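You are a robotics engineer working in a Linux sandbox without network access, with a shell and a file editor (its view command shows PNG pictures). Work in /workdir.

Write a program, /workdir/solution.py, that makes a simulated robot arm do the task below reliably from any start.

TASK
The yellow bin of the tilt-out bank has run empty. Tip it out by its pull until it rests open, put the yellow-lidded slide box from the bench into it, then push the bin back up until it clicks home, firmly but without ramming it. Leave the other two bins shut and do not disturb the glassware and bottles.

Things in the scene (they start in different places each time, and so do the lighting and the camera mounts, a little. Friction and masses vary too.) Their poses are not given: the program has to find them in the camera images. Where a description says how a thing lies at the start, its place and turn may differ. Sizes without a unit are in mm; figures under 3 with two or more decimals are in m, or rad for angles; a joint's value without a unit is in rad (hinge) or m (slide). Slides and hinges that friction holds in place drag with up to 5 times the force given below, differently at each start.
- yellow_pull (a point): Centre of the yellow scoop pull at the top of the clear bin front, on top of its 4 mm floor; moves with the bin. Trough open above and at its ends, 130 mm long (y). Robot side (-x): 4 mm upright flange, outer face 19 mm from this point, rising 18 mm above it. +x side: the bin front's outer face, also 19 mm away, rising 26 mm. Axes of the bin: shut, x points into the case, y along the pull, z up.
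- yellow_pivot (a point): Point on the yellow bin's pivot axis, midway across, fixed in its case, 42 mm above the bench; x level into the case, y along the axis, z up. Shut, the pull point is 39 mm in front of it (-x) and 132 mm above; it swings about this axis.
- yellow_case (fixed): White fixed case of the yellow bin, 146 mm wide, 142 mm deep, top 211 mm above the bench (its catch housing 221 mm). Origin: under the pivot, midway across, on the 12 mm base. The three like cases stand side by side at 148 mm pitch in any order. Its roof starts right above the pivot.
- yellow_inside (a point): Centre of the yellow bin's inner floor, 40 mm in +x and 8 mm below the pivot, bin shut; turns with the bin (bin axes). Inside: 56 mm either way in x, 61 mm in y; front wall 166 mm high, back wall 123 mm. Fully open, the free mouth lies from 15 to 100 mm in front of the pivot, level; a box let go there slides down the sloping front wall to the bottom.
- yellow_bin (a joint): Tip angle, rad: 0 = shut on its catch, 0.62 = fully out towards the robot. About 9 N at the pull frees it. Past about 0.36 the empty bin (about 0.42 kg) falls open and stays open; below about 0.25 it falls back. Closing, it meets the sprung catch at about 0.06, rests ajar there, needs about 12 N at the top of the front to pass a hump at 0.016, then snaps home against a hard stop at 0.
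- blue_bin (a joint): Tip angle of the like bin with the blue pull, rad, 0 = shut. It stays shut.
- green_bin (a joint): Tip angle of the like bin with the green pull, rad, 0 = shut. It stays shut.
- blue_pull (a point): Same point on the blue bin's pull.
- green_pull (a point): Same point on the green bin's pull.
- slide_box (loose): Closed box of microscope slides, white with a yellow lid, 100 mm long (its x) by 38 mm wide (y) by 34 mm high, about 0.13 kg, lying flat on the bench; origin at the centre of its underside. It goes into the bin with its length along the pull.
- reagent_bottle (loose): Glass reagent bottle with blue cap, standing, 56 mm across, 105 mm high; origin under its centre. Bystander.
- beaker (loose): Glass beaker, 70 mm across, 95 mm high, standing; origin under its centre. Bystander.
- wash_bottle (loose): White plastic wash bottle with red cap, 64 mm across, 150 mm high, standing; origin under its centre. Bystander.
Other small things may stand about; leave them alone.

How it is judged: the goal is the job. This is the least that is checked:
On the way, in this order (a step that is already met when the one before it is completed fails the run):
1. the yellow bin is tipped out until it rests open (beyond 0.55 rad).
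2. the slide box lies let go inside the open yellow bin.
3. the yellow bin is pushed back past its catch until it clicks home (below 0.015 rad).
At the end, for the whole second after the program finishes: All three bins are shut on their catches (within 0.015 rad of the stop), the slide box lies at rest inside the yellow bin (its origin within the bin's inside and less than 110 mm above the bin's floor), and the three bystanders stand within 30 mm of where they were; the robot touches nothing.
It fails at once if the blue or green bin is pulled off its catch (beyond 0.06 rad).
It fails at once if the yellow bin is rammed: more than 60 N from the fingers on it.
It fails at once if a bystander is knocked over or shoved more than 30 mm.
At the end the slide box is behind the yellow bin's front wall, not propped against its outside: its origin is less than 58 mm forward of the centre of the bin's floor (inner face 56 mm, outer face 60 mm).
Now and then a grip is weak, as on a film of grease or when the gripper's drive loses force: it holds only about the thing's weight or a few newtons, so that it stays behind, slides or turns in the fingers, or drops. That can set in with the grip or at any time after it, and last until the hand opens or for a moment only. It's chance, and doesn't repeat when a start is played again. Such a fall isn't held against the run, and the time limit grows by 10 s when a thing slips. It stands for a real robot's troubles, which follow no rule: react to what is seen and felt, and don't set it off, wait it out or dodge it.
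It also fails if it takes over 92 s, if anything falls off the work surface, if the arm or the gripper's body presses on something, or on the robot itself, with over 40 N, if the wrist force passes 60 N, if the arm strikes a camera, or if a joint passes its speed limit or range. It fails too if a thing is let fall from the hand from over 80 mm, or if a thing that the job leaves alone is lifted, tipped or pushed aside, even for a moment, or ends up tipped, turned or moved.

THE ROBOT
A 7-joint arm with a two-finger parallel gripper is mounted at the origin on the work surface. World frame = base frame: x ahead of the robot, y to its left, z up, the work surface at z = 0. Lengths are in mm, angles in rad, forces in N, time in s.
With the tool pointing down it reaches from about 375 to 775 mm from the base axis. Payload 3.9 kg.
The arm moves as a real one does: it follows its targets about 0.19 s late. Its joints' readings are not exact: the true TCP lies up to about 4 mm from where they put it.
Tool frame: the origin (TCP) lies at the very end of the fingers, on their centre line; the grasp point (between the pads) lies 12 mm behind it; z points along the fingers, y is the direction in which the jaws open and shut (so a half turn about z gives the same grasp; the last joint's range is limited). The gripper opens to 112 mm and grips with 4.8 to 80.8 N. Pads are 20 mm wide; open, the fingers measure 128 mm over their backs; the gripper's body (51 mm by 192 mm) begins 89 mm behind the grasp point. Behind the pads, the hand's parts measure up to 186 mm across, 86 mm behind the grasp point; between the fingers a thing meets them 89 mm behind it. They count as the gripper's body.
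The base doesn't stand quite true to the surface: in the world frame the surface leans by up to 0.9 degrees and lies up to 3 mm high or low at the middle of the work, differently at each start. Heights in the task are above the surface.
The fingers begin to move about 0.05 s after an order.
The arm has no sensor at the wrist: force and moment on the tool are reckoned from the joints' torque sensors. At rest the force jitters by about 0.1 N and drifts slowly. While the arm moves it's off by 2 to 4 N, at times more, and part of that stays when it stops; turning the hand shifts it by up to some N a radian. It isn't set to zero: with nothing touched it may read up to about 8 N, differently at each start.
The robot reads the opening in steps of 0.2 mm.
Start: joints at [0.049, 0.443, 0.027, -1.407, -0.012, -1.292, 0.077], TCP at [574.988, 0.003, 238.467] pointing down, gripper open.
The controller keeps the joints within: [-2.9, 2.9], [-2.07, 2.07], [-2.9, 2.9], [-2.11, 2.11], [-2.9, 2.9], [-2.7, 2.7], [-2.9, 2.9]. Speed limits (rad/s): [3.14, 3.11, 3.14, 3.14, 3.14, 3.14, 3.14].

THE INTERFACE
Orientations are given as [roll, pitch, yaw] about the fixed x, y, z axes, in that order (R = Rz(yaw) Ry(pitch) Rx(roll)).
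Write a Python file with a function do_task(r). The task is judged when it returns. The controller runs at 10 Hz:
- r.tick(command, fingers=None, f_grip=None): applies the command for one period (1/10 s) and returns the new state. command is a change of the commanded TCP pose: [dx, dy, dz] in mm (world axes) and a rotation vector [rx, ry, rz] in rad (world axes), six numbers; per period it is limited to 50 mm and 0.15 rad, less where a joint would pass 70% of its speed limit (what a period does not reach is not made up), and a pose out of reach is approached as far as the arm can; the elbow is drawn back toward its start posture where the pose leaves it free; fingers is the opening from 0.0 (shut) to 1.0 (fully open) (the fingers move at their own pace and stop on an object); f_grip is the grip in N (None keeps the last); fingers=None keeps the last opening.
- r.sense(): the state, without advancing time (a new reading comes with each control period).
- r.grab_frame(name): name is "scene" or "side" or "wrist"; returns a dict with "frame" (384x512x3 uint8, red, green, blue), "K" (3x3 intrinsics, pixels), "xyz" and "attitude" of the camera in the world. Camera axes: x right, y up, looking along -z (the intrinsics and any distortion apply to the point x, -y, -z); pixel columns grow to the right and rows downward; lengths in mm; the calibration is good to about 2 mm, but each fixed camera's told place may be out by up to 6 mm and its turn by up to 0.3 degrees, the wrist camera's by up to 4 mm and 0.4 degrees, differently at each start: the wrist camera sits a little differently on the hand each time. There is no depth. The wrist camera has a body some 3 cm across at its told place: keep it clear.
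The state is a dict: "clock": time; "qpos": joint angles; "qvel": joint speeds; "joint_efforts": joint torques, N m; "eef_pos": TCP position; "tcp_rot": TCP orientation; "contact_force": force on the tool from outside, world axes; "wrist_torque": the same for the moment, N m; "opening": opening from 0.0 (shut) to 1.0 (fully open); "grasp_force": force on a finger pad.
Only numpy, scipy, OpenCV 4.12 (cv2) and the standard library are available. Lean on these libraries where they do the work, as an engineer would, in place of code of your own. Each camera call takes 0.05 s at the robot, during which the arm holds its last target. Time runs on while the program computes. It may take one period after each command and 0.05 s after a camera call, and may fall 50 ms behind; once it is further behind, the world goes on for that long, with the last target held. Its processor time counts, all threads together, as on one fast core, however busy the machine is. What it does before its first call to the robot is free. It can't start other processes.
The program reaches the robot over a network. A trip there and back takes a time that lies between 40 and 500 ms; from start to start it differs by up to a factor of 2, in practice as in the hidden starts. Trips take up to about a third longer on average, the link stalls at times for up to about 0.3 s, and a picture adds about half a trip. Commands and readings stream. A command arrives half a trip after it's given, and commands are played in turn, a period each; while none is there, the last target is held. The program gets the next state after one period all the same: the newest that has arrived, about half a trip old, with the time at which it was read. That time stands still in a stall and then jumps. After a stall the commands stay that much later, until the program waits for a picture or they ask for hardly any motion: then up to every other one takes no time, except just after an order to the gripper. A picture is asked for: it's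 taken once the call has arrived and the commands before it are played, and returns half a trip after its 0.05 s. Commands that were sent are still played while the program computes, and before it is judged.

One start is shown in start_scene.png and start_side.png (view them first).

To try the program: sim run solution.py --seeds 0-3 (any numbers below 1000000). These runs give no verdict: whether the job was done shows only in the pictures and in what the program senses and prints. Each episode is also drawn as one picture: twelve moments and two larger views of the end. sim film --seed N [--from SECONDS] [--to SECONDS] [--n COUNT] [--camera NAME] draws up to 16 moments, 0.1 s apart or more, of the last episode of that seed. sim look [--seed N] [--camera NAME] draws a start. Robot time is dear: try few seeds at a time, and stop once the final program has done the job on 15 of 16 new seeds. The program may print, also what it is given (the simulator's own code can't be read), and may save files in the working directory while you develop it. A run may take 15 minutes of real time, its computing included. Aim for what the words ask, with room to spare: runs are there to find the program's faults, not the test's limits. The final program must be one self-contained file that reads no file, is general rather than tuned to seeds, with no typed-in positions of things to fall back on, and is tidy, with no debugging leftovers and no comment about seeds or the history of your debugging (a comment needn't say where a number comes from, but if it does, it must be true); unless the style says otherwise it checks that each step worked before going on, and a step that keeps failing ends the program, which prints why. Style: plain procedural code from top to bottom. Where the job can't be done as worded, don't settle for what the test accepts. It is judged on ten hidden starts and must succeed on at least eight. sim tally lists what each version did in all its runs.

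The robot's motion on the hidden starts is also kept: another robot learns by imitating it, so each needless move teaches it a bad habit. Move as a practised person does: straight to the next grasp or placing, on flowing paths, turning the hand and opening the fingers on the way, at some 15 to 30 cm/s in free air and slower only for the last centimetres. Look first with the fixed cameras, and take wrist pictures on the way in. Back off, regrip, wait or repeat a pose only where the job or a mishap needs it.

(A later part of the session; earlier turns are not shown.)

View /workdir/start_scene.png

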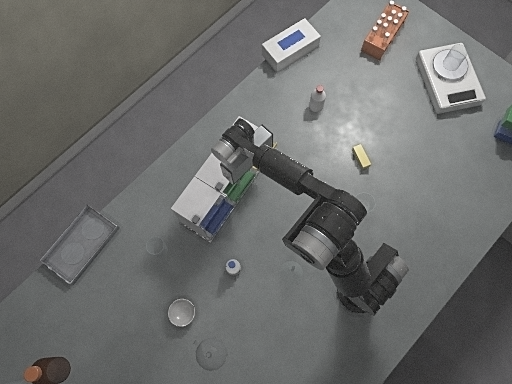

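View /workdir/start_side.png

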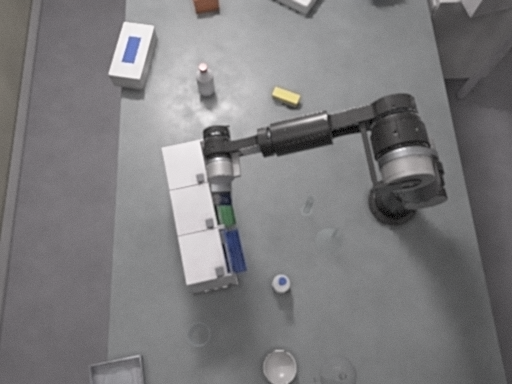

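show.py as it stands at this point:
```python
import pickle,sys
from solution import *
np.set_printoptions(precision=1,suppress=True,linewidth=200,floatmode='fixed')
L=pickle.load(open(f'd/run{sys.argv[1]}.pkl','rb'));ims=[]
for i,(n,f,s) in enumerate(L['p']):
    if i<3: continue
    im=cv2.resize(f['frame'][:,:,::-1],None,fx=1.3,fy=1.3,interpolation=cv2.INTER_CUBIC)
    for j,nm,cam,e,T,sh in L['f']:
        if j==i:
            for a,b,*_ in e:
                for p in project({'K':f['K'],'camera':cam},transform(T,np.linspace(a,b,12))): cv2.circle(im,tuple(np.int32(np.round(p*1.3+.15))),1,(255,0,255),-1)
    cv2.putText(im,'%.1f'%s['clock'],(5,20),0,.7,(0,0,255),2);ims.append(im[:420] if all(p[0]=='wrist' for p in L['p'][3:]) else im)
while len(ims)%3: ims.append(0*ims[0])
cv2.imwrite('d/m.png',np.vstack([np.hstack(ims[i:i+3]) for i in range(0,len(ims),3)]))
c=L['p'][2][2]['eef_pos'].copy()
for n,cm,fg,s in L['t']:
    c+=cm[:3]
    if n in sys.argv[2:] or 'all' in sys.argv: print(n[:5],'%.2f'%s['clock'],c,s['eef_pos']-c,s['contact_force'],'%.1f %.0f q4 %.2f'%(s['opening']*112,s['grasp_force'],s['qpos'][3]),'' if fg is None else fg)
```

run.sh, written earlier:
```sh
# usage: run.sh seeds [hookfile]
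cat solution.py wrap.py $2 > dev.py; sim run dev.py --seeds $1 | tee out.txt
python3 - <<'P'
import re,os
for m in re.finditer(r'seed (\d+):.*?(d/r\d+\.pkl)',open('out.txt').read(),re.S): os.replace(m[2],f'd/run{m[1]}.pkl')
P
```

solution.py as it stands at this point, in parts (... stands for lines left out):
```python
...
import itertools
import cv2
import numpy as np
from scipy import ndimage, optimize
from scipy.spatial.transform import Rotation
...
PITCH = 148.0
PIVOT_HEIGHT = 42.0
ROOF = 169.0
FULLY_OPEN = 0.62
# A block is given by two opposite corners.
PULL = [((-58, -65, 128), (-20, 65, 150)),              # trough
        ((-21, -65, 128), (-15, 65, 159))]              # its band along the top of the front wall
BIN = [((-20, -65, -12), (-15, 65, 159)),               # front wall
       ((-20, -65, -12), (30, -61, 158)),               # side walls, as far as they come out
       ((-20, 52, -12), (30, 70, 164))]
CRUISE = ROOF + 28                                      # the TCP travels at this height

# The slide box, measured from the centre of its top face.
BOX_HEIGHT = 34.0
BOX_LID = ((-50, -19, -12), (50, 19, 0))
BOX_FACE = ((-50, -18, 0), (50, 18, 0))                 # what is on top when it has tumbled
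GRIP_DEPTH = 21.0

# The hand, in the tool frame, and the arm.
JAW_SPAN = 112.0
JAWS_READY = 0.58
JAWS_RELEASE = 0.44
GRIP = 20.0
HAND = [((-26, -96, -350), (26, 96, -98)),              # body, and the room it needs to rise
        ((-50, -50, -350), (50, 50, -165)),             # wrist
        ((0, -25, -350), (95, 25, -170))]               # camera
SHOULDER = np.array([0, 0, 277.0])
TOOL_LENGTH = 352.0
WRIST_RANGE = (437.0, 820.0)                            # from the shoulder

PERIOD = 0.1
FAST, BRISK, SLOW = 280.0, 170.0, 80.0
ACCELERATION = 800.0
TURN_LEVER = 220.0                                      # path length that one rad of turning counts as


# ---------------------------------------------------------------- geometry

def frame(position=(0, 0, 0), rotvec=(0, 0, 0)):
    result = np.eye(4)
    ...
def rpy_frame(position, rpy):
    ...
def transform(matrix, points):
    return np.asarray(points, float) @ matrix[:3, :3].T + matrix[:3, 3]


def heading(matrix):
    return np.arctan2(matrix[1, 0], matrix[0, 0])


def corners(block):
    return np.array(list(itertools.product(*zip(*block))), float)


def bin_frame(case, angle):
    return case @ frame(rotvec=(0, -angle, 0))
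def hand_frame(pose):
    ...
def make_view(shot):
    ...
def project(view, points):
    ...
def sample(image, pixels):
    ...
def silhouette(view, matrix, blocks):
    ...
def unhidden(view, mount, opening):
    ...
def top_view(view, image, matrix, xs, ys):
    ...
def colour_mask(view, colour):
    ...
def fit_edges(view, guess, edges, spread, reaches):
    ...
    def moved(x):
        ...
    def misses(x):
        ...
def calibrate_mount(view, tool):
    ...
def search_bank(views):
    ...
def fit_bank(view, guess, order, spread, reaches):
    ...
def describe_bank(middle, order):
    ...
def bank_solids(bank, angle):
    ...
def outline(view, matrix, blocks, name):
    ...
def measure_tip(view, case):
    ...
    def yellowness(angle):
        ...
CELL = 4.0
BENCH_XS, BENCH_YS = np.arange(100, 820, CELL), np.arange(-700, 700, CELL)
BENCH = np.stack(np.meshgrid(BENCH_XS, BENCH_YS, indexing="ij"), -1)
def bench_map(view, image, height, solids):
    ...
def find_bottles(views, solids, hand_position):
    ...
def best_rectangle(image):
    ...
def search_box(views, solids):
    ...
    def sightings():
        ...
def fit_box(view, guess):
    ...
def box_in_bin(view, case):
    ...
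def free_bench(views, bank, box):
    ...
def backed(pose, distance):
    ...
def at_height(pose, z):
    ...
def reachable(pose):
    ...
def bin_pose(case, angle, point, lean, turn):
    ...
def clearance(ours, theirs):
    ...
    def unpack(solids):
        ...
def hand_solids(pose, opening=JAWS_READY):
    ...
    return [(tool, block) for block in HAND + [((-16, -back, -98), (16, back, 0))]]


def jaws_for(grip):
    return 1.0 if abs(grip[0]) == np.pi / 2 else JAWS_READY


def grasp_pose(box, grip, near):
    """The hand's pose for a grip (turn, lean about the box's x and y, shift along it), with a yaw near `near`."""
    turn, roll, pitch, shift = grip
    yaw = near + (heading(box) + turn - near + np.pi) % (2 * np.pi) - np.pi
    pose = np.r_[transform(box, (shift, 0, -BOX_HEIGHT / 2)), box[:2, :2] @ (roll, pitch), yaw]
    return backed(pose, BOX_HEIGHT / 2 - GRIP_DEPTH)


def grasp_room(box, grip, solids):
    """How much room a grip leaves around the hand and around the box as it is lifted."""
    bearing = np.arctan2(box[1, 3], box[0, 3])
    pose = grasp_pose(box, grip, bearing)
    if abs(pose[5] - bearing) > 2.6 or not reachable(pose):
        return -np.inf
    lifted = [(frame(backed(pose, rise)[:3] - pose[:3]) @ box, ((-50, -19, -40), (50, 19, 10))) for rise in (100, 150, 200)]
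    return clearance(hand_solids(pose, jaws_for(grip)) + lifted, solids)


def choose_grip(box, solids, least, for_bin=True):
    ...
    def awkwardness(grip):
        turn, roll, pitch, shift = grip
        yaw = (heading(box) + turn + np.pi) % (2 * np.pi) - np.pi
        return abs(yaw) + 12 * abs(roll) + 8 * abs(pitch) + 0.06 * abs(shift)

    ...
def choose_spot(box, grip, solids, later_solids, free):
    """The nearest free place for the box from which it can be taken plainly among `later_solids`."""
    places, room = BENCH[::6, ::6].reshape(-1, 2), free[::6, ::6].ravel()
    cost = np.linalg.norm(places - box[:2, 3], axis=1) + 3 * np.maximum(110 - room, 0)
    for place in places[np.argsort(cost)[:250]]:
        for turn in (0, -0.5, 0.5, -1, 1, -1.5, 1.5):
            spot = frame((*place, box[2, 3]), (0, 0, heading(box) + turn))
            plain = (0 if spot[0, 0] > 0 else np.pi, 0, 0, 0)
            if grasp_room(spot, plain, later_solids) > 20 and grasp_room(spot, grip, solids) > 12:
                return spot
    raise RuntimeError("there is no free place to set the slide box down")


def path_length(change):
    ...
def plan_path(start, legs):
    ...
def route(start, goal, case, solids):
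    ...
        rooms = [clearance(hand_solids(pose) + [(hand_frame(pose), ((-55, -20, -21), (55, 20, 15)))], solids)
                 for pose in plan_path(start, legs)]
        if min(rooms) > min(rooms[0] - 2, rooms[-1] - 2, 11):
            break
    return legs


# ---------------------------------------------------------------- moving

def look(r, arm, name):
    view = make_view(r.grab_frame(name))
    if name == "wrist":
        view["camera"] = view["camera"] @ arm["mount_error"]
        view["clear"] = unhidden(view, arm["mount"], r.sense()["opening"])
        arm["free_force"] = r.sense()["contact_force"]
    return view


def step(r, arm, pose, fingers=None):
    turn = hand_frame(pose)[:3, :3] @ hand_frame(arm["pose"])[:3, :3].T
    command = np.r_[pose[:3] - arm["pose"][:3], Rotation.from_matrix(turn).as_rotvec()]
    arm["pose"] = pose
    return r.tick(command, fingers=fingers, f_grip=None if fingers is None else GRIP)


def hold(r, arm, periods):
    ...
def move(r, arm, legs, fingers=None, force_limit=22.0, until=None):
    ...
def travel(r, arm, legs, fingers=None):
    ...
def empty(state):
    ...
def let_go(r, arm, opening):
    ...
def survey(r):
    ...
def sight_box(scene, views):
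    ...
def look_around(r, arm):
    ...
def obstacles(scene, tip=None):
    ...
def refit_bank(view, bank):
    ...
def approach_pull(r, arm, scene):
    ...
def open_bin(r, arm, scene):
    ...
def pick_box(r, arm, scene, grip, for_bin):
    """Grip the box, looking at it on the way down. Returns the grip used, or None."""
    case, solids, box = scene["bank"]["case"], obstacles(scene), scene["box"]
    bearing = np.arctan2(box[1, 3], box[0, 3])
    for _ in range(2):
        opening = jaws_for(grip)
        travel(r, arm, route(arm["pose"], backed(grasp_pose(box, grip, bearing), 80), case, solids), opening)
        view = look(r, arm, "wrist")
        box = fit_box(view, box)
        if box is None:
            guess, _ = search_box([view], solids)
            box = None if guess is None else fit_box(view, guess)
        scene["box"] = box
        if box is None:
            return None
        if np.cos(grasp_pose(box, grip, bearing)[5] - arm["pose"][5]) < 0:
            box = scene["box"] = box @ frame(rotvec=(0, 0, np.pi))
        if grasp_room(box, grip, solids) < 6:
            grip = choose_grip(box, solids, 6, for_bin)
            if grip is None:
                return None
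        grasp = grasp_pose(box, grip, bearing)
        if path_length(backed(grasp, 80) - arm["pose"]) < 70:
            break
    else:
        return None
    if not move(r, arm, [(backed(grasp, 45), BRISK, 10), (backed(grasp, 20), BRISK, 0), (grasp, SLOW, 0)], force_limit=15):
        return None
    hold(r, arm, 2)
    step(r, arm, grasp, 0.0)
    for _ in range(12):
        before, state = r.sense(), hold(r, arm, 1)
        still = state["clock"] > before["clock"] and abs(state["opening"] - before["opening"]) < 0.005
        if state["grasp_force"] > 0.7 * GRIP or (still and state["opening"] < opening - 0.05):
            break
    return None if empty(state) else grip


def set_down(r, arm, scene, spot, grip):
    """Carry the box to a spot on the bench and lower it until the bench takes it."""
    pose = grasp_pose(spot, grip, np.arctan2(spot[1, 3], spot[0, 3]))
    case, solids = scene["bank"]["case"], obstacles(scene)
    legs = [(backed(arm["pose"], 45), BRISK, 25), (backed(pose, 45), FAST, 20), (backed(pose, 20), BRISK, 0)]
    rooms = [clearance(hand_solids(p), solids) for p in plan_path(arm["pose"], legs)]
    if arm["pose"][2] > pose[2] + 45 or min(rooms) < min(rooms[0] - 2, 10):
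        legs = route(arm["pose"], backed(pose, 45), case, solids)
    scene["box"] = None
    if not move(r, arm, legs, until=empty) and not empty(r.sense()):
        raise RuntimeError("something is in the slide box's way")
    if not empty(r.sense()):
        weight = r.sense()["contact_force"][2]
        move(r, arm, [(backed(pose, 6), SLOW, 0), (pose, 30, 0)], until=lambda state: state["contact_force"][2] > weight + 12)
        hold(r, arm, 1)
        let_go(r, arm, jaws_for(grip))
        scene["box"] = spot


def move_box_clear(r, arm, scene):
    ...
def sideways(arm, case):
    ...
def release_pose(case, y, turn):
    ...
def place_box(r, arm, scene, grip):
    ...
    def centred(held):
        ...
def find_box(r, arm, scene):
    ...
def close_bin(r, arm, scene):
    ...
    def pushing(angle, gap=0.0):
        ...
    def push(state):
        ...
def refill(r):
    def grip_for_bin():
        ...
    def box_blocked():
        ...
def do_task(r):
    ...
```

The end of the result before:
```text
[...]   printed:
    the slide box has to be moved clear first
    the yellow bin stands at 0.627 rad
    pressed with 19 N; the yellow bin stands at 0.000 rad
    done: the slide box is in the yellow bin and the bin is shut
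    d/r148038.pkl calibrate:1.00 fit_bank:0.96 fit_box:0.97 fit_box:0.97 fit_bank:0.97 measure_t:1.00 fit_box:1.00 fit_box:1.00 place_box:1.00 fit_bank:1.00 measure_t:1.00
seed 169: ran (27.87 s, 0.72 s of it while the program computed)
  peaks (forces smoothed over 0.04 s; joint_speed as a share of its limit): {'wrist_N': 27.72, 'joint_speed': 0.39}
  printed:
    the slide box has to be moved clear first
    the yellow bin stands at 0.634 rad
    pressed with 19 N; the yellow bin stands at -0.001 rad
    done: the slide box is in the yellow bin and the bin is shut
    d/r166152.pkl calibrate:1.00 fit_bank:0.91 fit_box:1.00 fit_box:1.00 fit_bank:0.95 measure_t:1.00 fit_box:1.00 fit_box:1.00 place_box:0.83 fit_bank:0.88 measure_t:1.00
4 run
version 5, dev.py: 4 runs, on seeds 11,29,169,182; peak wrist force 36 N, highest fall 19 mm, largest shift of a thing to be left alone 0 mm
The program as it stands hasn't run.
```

```bash
cd /workdir; cat > plot.py <<'E'
import pickle,sys,cv2,numpy as np
o=[]
for s in sys.argv[1:]:
    T=pickle.load(open(f'd/run{s}.pkl','rb'))['t'];im=np.full((260,1800,3),255,np.uint8)
    t=np.array([x[3]['clock'] for x in T]);k=1780/max(t[-1],25);F=np.array([x[3]['contact_force'] for x in T]);F=np.linalg.norm(F-F[0],axis=1)
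    P=np.array([x[3]['eef_pos'] for x in T]);v=np.r_[0,np.linalg.norm(np.diff(P,axis=0),axis=1)/np.maximum(np.diff(t),.03)]
    for y in (50,100,150,200): cv2.line(im,(0,255-y),(1800,255-y),(225,225,225))
    for y,c in ((P[:,2]*.8,(200,0,0)),(v*.5,(0,170,0)),([x[3]['opening']*112 for x in T],(150,150,150)),(F*5,(0,0,255))): cv2.polylines(im,[np.int32(np.c_[t*k,255-np.array(y)])],0,c,1,cv2.LINE_AA)
    for i,x in enumerate(T):
        if i==0 or x[0]!=T[i-1][0]: cv2.putText(im,'|'+x[0][:5]+'%.0f'%t[i],(int(t[i]*k),30),0,.4,(0,0,0))
    cv2.putText(im,s+' q4min %.2f |q7| %.2f'%(min(x[3]['qpos'][3] for x in T),max(abs(x[3]['qpos'][6]) for x in T)),(0,12),0,.5,(0,0,0));o.append(im)
cv2.imwrite('d/p.png',np.vstack(o))
E
python3 plot.py 11 29 182 169; grep drawn out.txt; cp $(grep 'seed 182 drawn' out.txt | cut -d' ' -f5) d/f.png
```

View /workdir/d/p.png

View /workdir/d/f.png

```text
seed 11 drawn, picture: /workdir/pics/film_19_11.png
seed 29 drawn, picture: /workdir/pics/film_19_29.png
seed 169 drawn, picture: /workdir/pics/film_19_169.png
seed 182 drawn, picture: /workdir/pics/film_19_182.png
```

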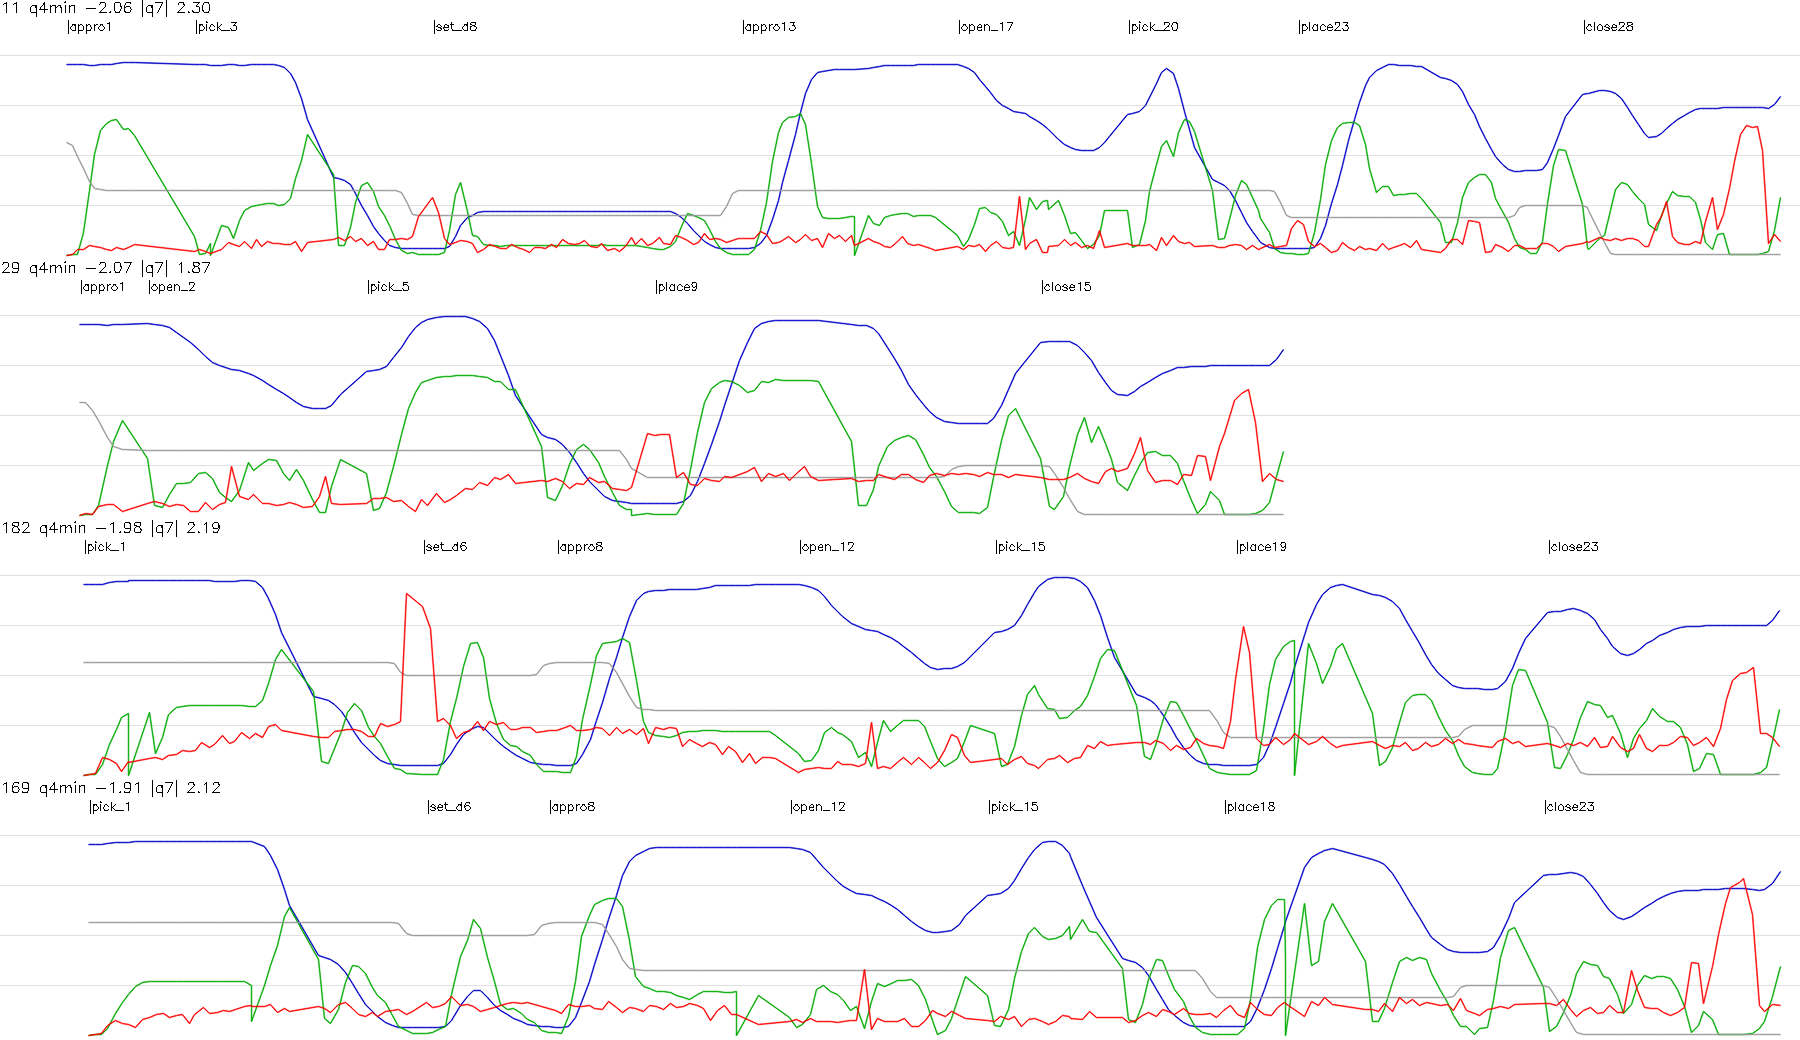

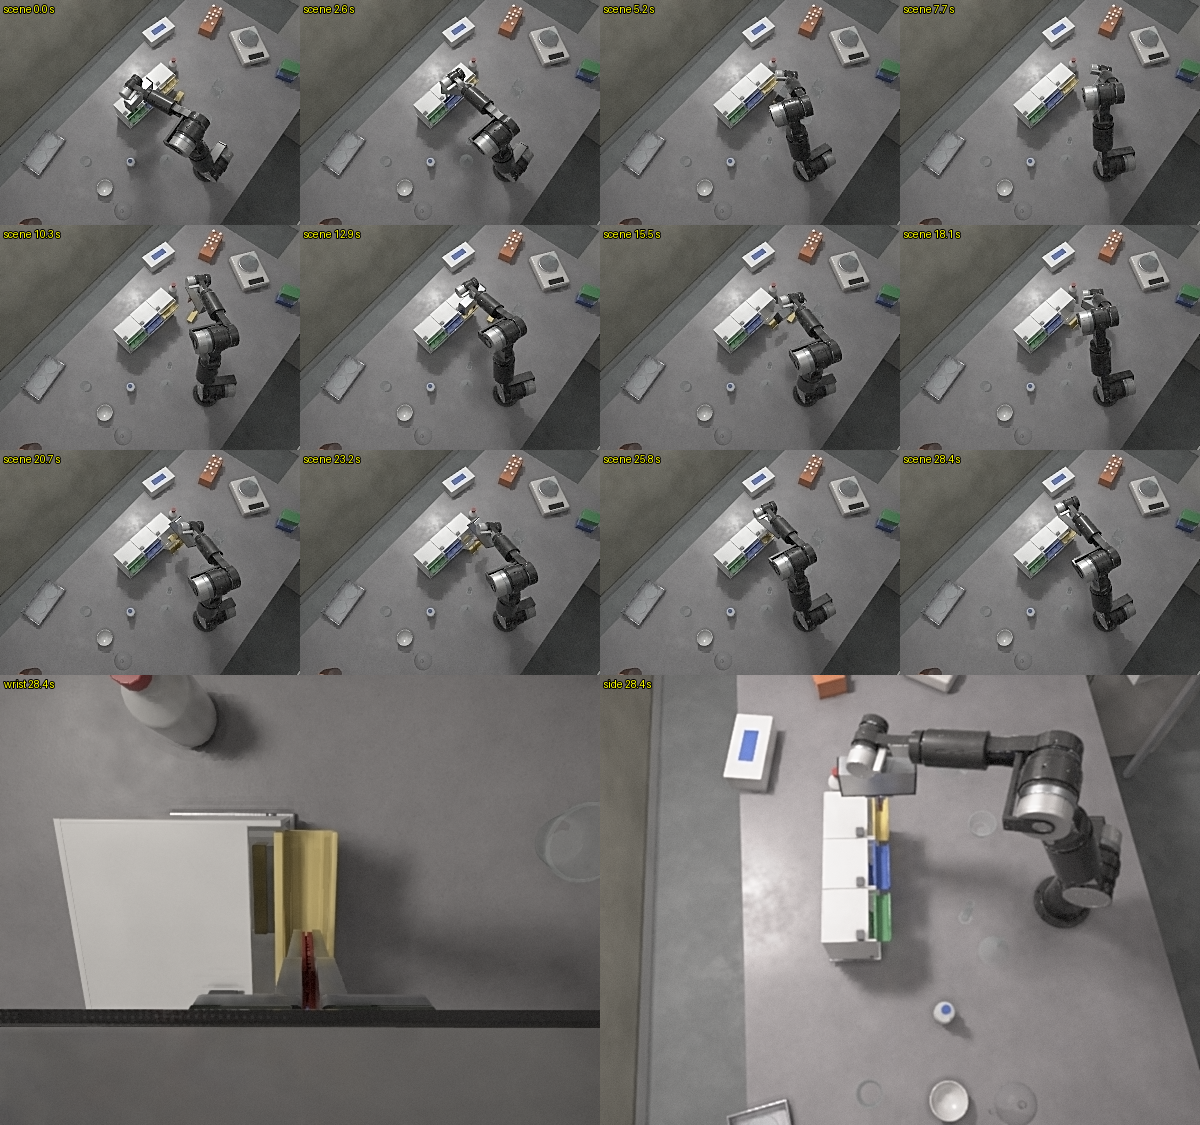

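```bash
cd /workdir; python3 show.py 11 place_box | sed -n '22,42p'; python3 - <<'E'
s=open('solution.py').read()
def rep(a,b):
    global s
    assert s.count(a)==1,a
    s=s.replace(a,b)
a=s.index('def route');b=s.index('# ---------------------------------------------------------------- moving')
s=s[:a]+'''def has_room(start, legs, solids):
    """Whether hand and box keep clear on the way, or at least as clear as at its ends."""
    rooms = [clearance(hand_solids(pose) + [(hand_frame(pose), BOX_IN_HAND)], solids)
             for pose in plan_path(start, legs)]
    return min(rooms) > min(rooms[0] - 3, rooms[-1] - 3, 20)


def route(start, goal, case, solids):
    """Legs up, across and down to the goal, as low and as rounded as the solids allow."""
    low, high = case[2, 3] + OVER_GLASSWARE, case[2, 3] + CRUISE
    for heights, radius in (((low, low), 75), ((low, high), 75), ((high, low), 75),
                            ((high, high), 130), ((high, high), 50), ((high, high), 15)):
        rise, fall = (backed(pose, max(z - pose[2], 0)) for pose, z in zip((start, goal), heights))
        legs = [(rise, FAST, radius), (fall, FAST, radius), (goal, FAST, 0)]
        if has_room(start, legs, solids):
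            break
    return legs


'''+s[b:]
rep('''CRUISE = ROOF + 28                                      # the TCP travels at this height''','''CRUISE = ROOF + 28                                      # heights at which the TCP travels
OVER_GLASSWARE = 160 - PIVOT_HEIGHT''')
rep('GRIP = 20.0\n','''GRIP = 25.0
LIGHT_GRIP = 12.0                                       # a firm one presses the box into the bench
BOX_IN_HAND = ((-55, -20, -21), (55, 20, 15))
''')
rep('TURN_LEVER = 220.0','TURN_LEVER = 205.0')
rep('def step(r, arm, pose, fingers=None):','def step(r, arm, pose, fingers=None, grip_force=GRIP):')
rep('if fingers is None else GRIP)','if fingers is None else grip_force)')
rep('step(r, arm, grasp, 0.0)','step(r, arm, grasp, 0.0, LIGHT_GRIP)')
rep('0.7 * GRIP','0.7 * LIGHT_GRIP')
rep('''    rooms = [clearance(hand_solids(p), solids) for p in plan_path(arm["pose"], legs)]
    if arm["pose"][2] > pose[2] + 45 or min(rooms) < min(rooms[0] - 2, 10):''','''    if arm["pose"][2] > pose[2] + 45 or not has_room(arm["pose"], legs, solids):''')
rep('''def grasp_pose(box, grip, near):
    """The hand's pose for a grip (turn, lean about the box's x and y, shift along it), with a yaw near `near`."""
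    turn, roll, pitch, shift = grip
    yaw = near + (heading(box) + turn - near + np.pi) % (2 * np.pi) - np.pi
''','''def grasp_pose(box, grip):
    """The hand's pose for a grip: its turn from the box's x, its lean about x and y, its shift along x."""
    turn, roll, pitch, shift = grip
    yaw = bearing(box) + wrapped(heading(box) + turn - bearing(box))
''')
rep('''    bearing = np.arctan2(box[1, 3], box[0, 3])
    pose = grasp_pose(box, grip, bearing)
    if abs(pose[5] - bearing) >''','''    pose = grasp_pose(box, grip)
    if abs(pose[5] - bearing(box)) >''')
rep('''    bearing = np.arctan2(box[1, 3], box[0, 3])
''','')
s=s.replace('grip, bearing)','grip)').replace('grip, np.arctan2(spot[1, 3], spot[0, 3]))','grip)')
rep('''        yaw = (heading(box) + turn + np.pi) % (2 * np.pi) - np.pi
        return abs(yaw) +''','''        return abs(wrapped(heading(box) + turn)) +''')
rep('def corners(','''def bearing(matrix):
    return np.arctan2(matrix[1, 3], matrix[0, 3])


def wrapped(angle):
    return (angle + np.pi) % (2 * np.pi) - np.pi


def corners(''')
rep('''            if grasp_room(spot, plain, later_solids) > 20 and grasp_room(spot, grip, solids) > 12:
''','''            if (grasp_room(spot, plain, later_solids) > 20 and grasp_room(spot, grip, solids) > 12
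                    and abs(grasp_pose(spot, grip)[5] - grasp_pose(box, grip)[5]) < 2):
''')
open('solution.py','w').write(s)
E
bash run.sh 11,16,18,8 | grep -v drawn; python3 plot.py 11 16 18 8
```

View /workdir/d/p.png

```text
place 25.04 [ 494.9 -244.3  221.6] [-28.0  -1.9  14.2] [ 1.2  1.4 -2.8] 37.9 20 q4 -1.88 
place 25.14 [ 496.3 -244.5  218.2] [-18.3  -0.4  17.5] [-2.4  1.0 -1.4] 37.9 20 q4 -1.89 
place 25.47 [ 497.8 -244.9  214.9] [-3.9 -1.8  7.3] [-1.2  1.6 -1.7] 37.9 20 q4 -1.91 
place 25.56 [ 502.2 -245.9  204.8] [-6.9 -0.1 15.7] [-2.2  1.1 -0.8] 37.9 20 q4 -1.91 
place 25.67 [ 508.6 -247.3  190.1] [-11.5   1.9  28.5] [-1.2  1.9  1.1] 37.9 20 q4 -1.91 
place 25.77 [ 515.1 -248.6  175.3] [-14.1   3.9  37.5] [-1.5  3.0  0.6] 37.9 20 q4 -1.92 
place 25.86 [ 521.6 -249.8  160.4] [-16.4   5.2  43.8] [-0.8  1.5  0.1] 37.9 20 q4 -1.92 
place 25.98 [ 528.2 -251.1  145.5] [-16.4   4.9  43.1] [-4.3  0.2  4.3] 37.9 20 q4 -1.92 
place 26.07 [ 534.5 -252.3  131.0] [-17.3   4.3  44.6] [-4.5  0.9  4.1] 37.9 20 q4 -1.93 
place 26.17 [ 538.7 -253.1  121.5] [-15.2   3.7  39.3] [-4.5  0.4  3.7] 37.9 20 q4 -1.93 
place 26.27 [ 541.8 -253.7  114.5] [-12.3   2.8  31.4] [-1.3  1.1 -2.0] 37.9 20 q4 -1.93 
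place 26.37 [ 544.8 -254.3  107.5] [-10.7   2.7  24.7] [-1.5  2.0 -2.1] 37.9 20 q4 -1.93 
place 26.45 [ 546.3 -254.5  104.1] [-9.2  2.5 19.2] [-0.7  3.2 -2.6] 37.9 20 q4 -1.93 
place 26.57 [ 546.3 -254.5  104.1] [-5.7  2.1  8.9] [-1.2  2.2 -3.1] 37.9 20 q4 -1.93 
place 26.67 [ 546.3 -254.5  104.1] [-4.1  2.2  3.1] [-1.7  1.3 -2.6] 37.9 20 q4 -1.93 0.44
place 26.77 [ 546.3 -254.5  104.1] [-1.4  2.1  0.6] [-0.3  2.7 -1.7] 39.8 0 q4 -1.93 
place 26.87 [ 546.3 -254.5  104.1] [-0.2  1.3  0.6] [-0.0  1.9 -1.0] 47.4 0 q4 -1.92 
place 26.97 [ 544.9 -254.3  107.3] [ 1.6  0.2 -2.3] [-0.7  2.1 -1.4] 49.0 0 q4 -1.92 
place 27.07 [ 540.9 -253.5  116.5] [  5.8  -0.9 -11.4] [-1.0  2.5 -1.5] 49.3 0 q4 -1.92 
place 27.17 [ 534.1 -252.2  131.9] [ 12.5  -2.5 -26.6] [-0.8  2.3 -1.3] 49.3 0 q4 -1.92 
place 27.27 [ 524.7 -250.4  153.4] [ 19.6  -3.9 -47.0] [ 0.1  2.4 -1.0] 49.3 0 q4 -1.92 
seed 11: ran (27.83 s, 1.1 s of it while the program computed)
  peaks (forces smoothed over 0.04 s; joint_speed as a share of its limit): {'wrist_N': 28.21, 'joint_speed': 0.52}
  printed:
    the slide box has to be moved clear first
    the yellow bin stands at 0.622 rad
    pressed with 19 N; the yellow bin stands at 0.001 rad
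    done: the slide box is in the yellow bin and the bin is shut
    d/r116174.pkl calibrate:1.00 fit_bank:0.96 fit_bank:0.97 fit_box:1.00 fit_box:1.00 fit_bank:0.84 measure_t:1.00 fit_box:1.00 fit_box:1.00 place_box:0.70 fit_bank:0.85 measure_t:0.86
seed 16: ran (19.57 s, 0.32 s of it while the program computed)
  peaks (forces smoothed over 0.04 s; joint_speed as a share of its limit): {'wrist_N': 30.19, 'joint_speed': 0.55}
  printed:
    the yellow bin stands at 0.629 rad
    pressed with 21 N; the yellow bin stands at -0.001 rad
    done: the slide box is in the yellow bin and the bin is shut
    d/r160026.pkl calibrate:1.00 fit_bank:0.94 fit_bank:0.94 measure_t:0.73 fit_box:1.00 fit_box:1.00 place_box:1.00 fit_bank:0.98 measure_t:1.00
seed 18: ran (17.69 s, 0.4 s of it while the program computed)
  peaks (forces smoothed over 0.04 s; joint_speed as a share of its limit): {'wrist_N': 31.11, 'joint_speed': 0.55}
  printed:
    the yellow bin stands at 0.624 rad
    pressed with 20 N; the yellow bin stands at 0.000 rad
    done: the slide box is in the yellow bin and the bin is shut
    d/r122345.pkl calibrate:0.94 fit_bank:0.89 fit_bank:1.00 measure_t:0.65 fit_box:1.00 fit_box:1.00 place_box:0.93 fit_bank:0.99 measure_t:1.00
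seed 8: ran (30.57 s, 2.6 s of it while the program computed)
  peaks (forces smoothed over 0.04 s; joint_speed as a share of its limit): {'wrist_N': 28.24, 'joint_speed': 0.38}
  printed:
    the yellow bin stands at 0.627 rad
    the slide box has to be moved clear first
    pressed with 10 N; the yellow bin stands at -0.001 rad
    stopped: the hand can't get at the slide box
    d/r174093.pkl calibrate:1.00 fit_bank:0.95 fit_bank:0.85 measure_t:1.00 fit_box:1.00 fit_box:1.00 place_box:1.00 fit_box:0.00 fit_box:0.00 fit_box:0.15 fit_box:0.21 fit_box:0.00 fit_box:0.00 fit_box:0.14 fit_box:0.21 fit_box:0.00 fit_box:0.00 fit_box:0.00 fit_box:0.00 fit_box:0.00 fit_box:0.00 fit_box:0.17 fit_box:0.20 fit_bank:0.93 measure_t:0.96
4 run
```

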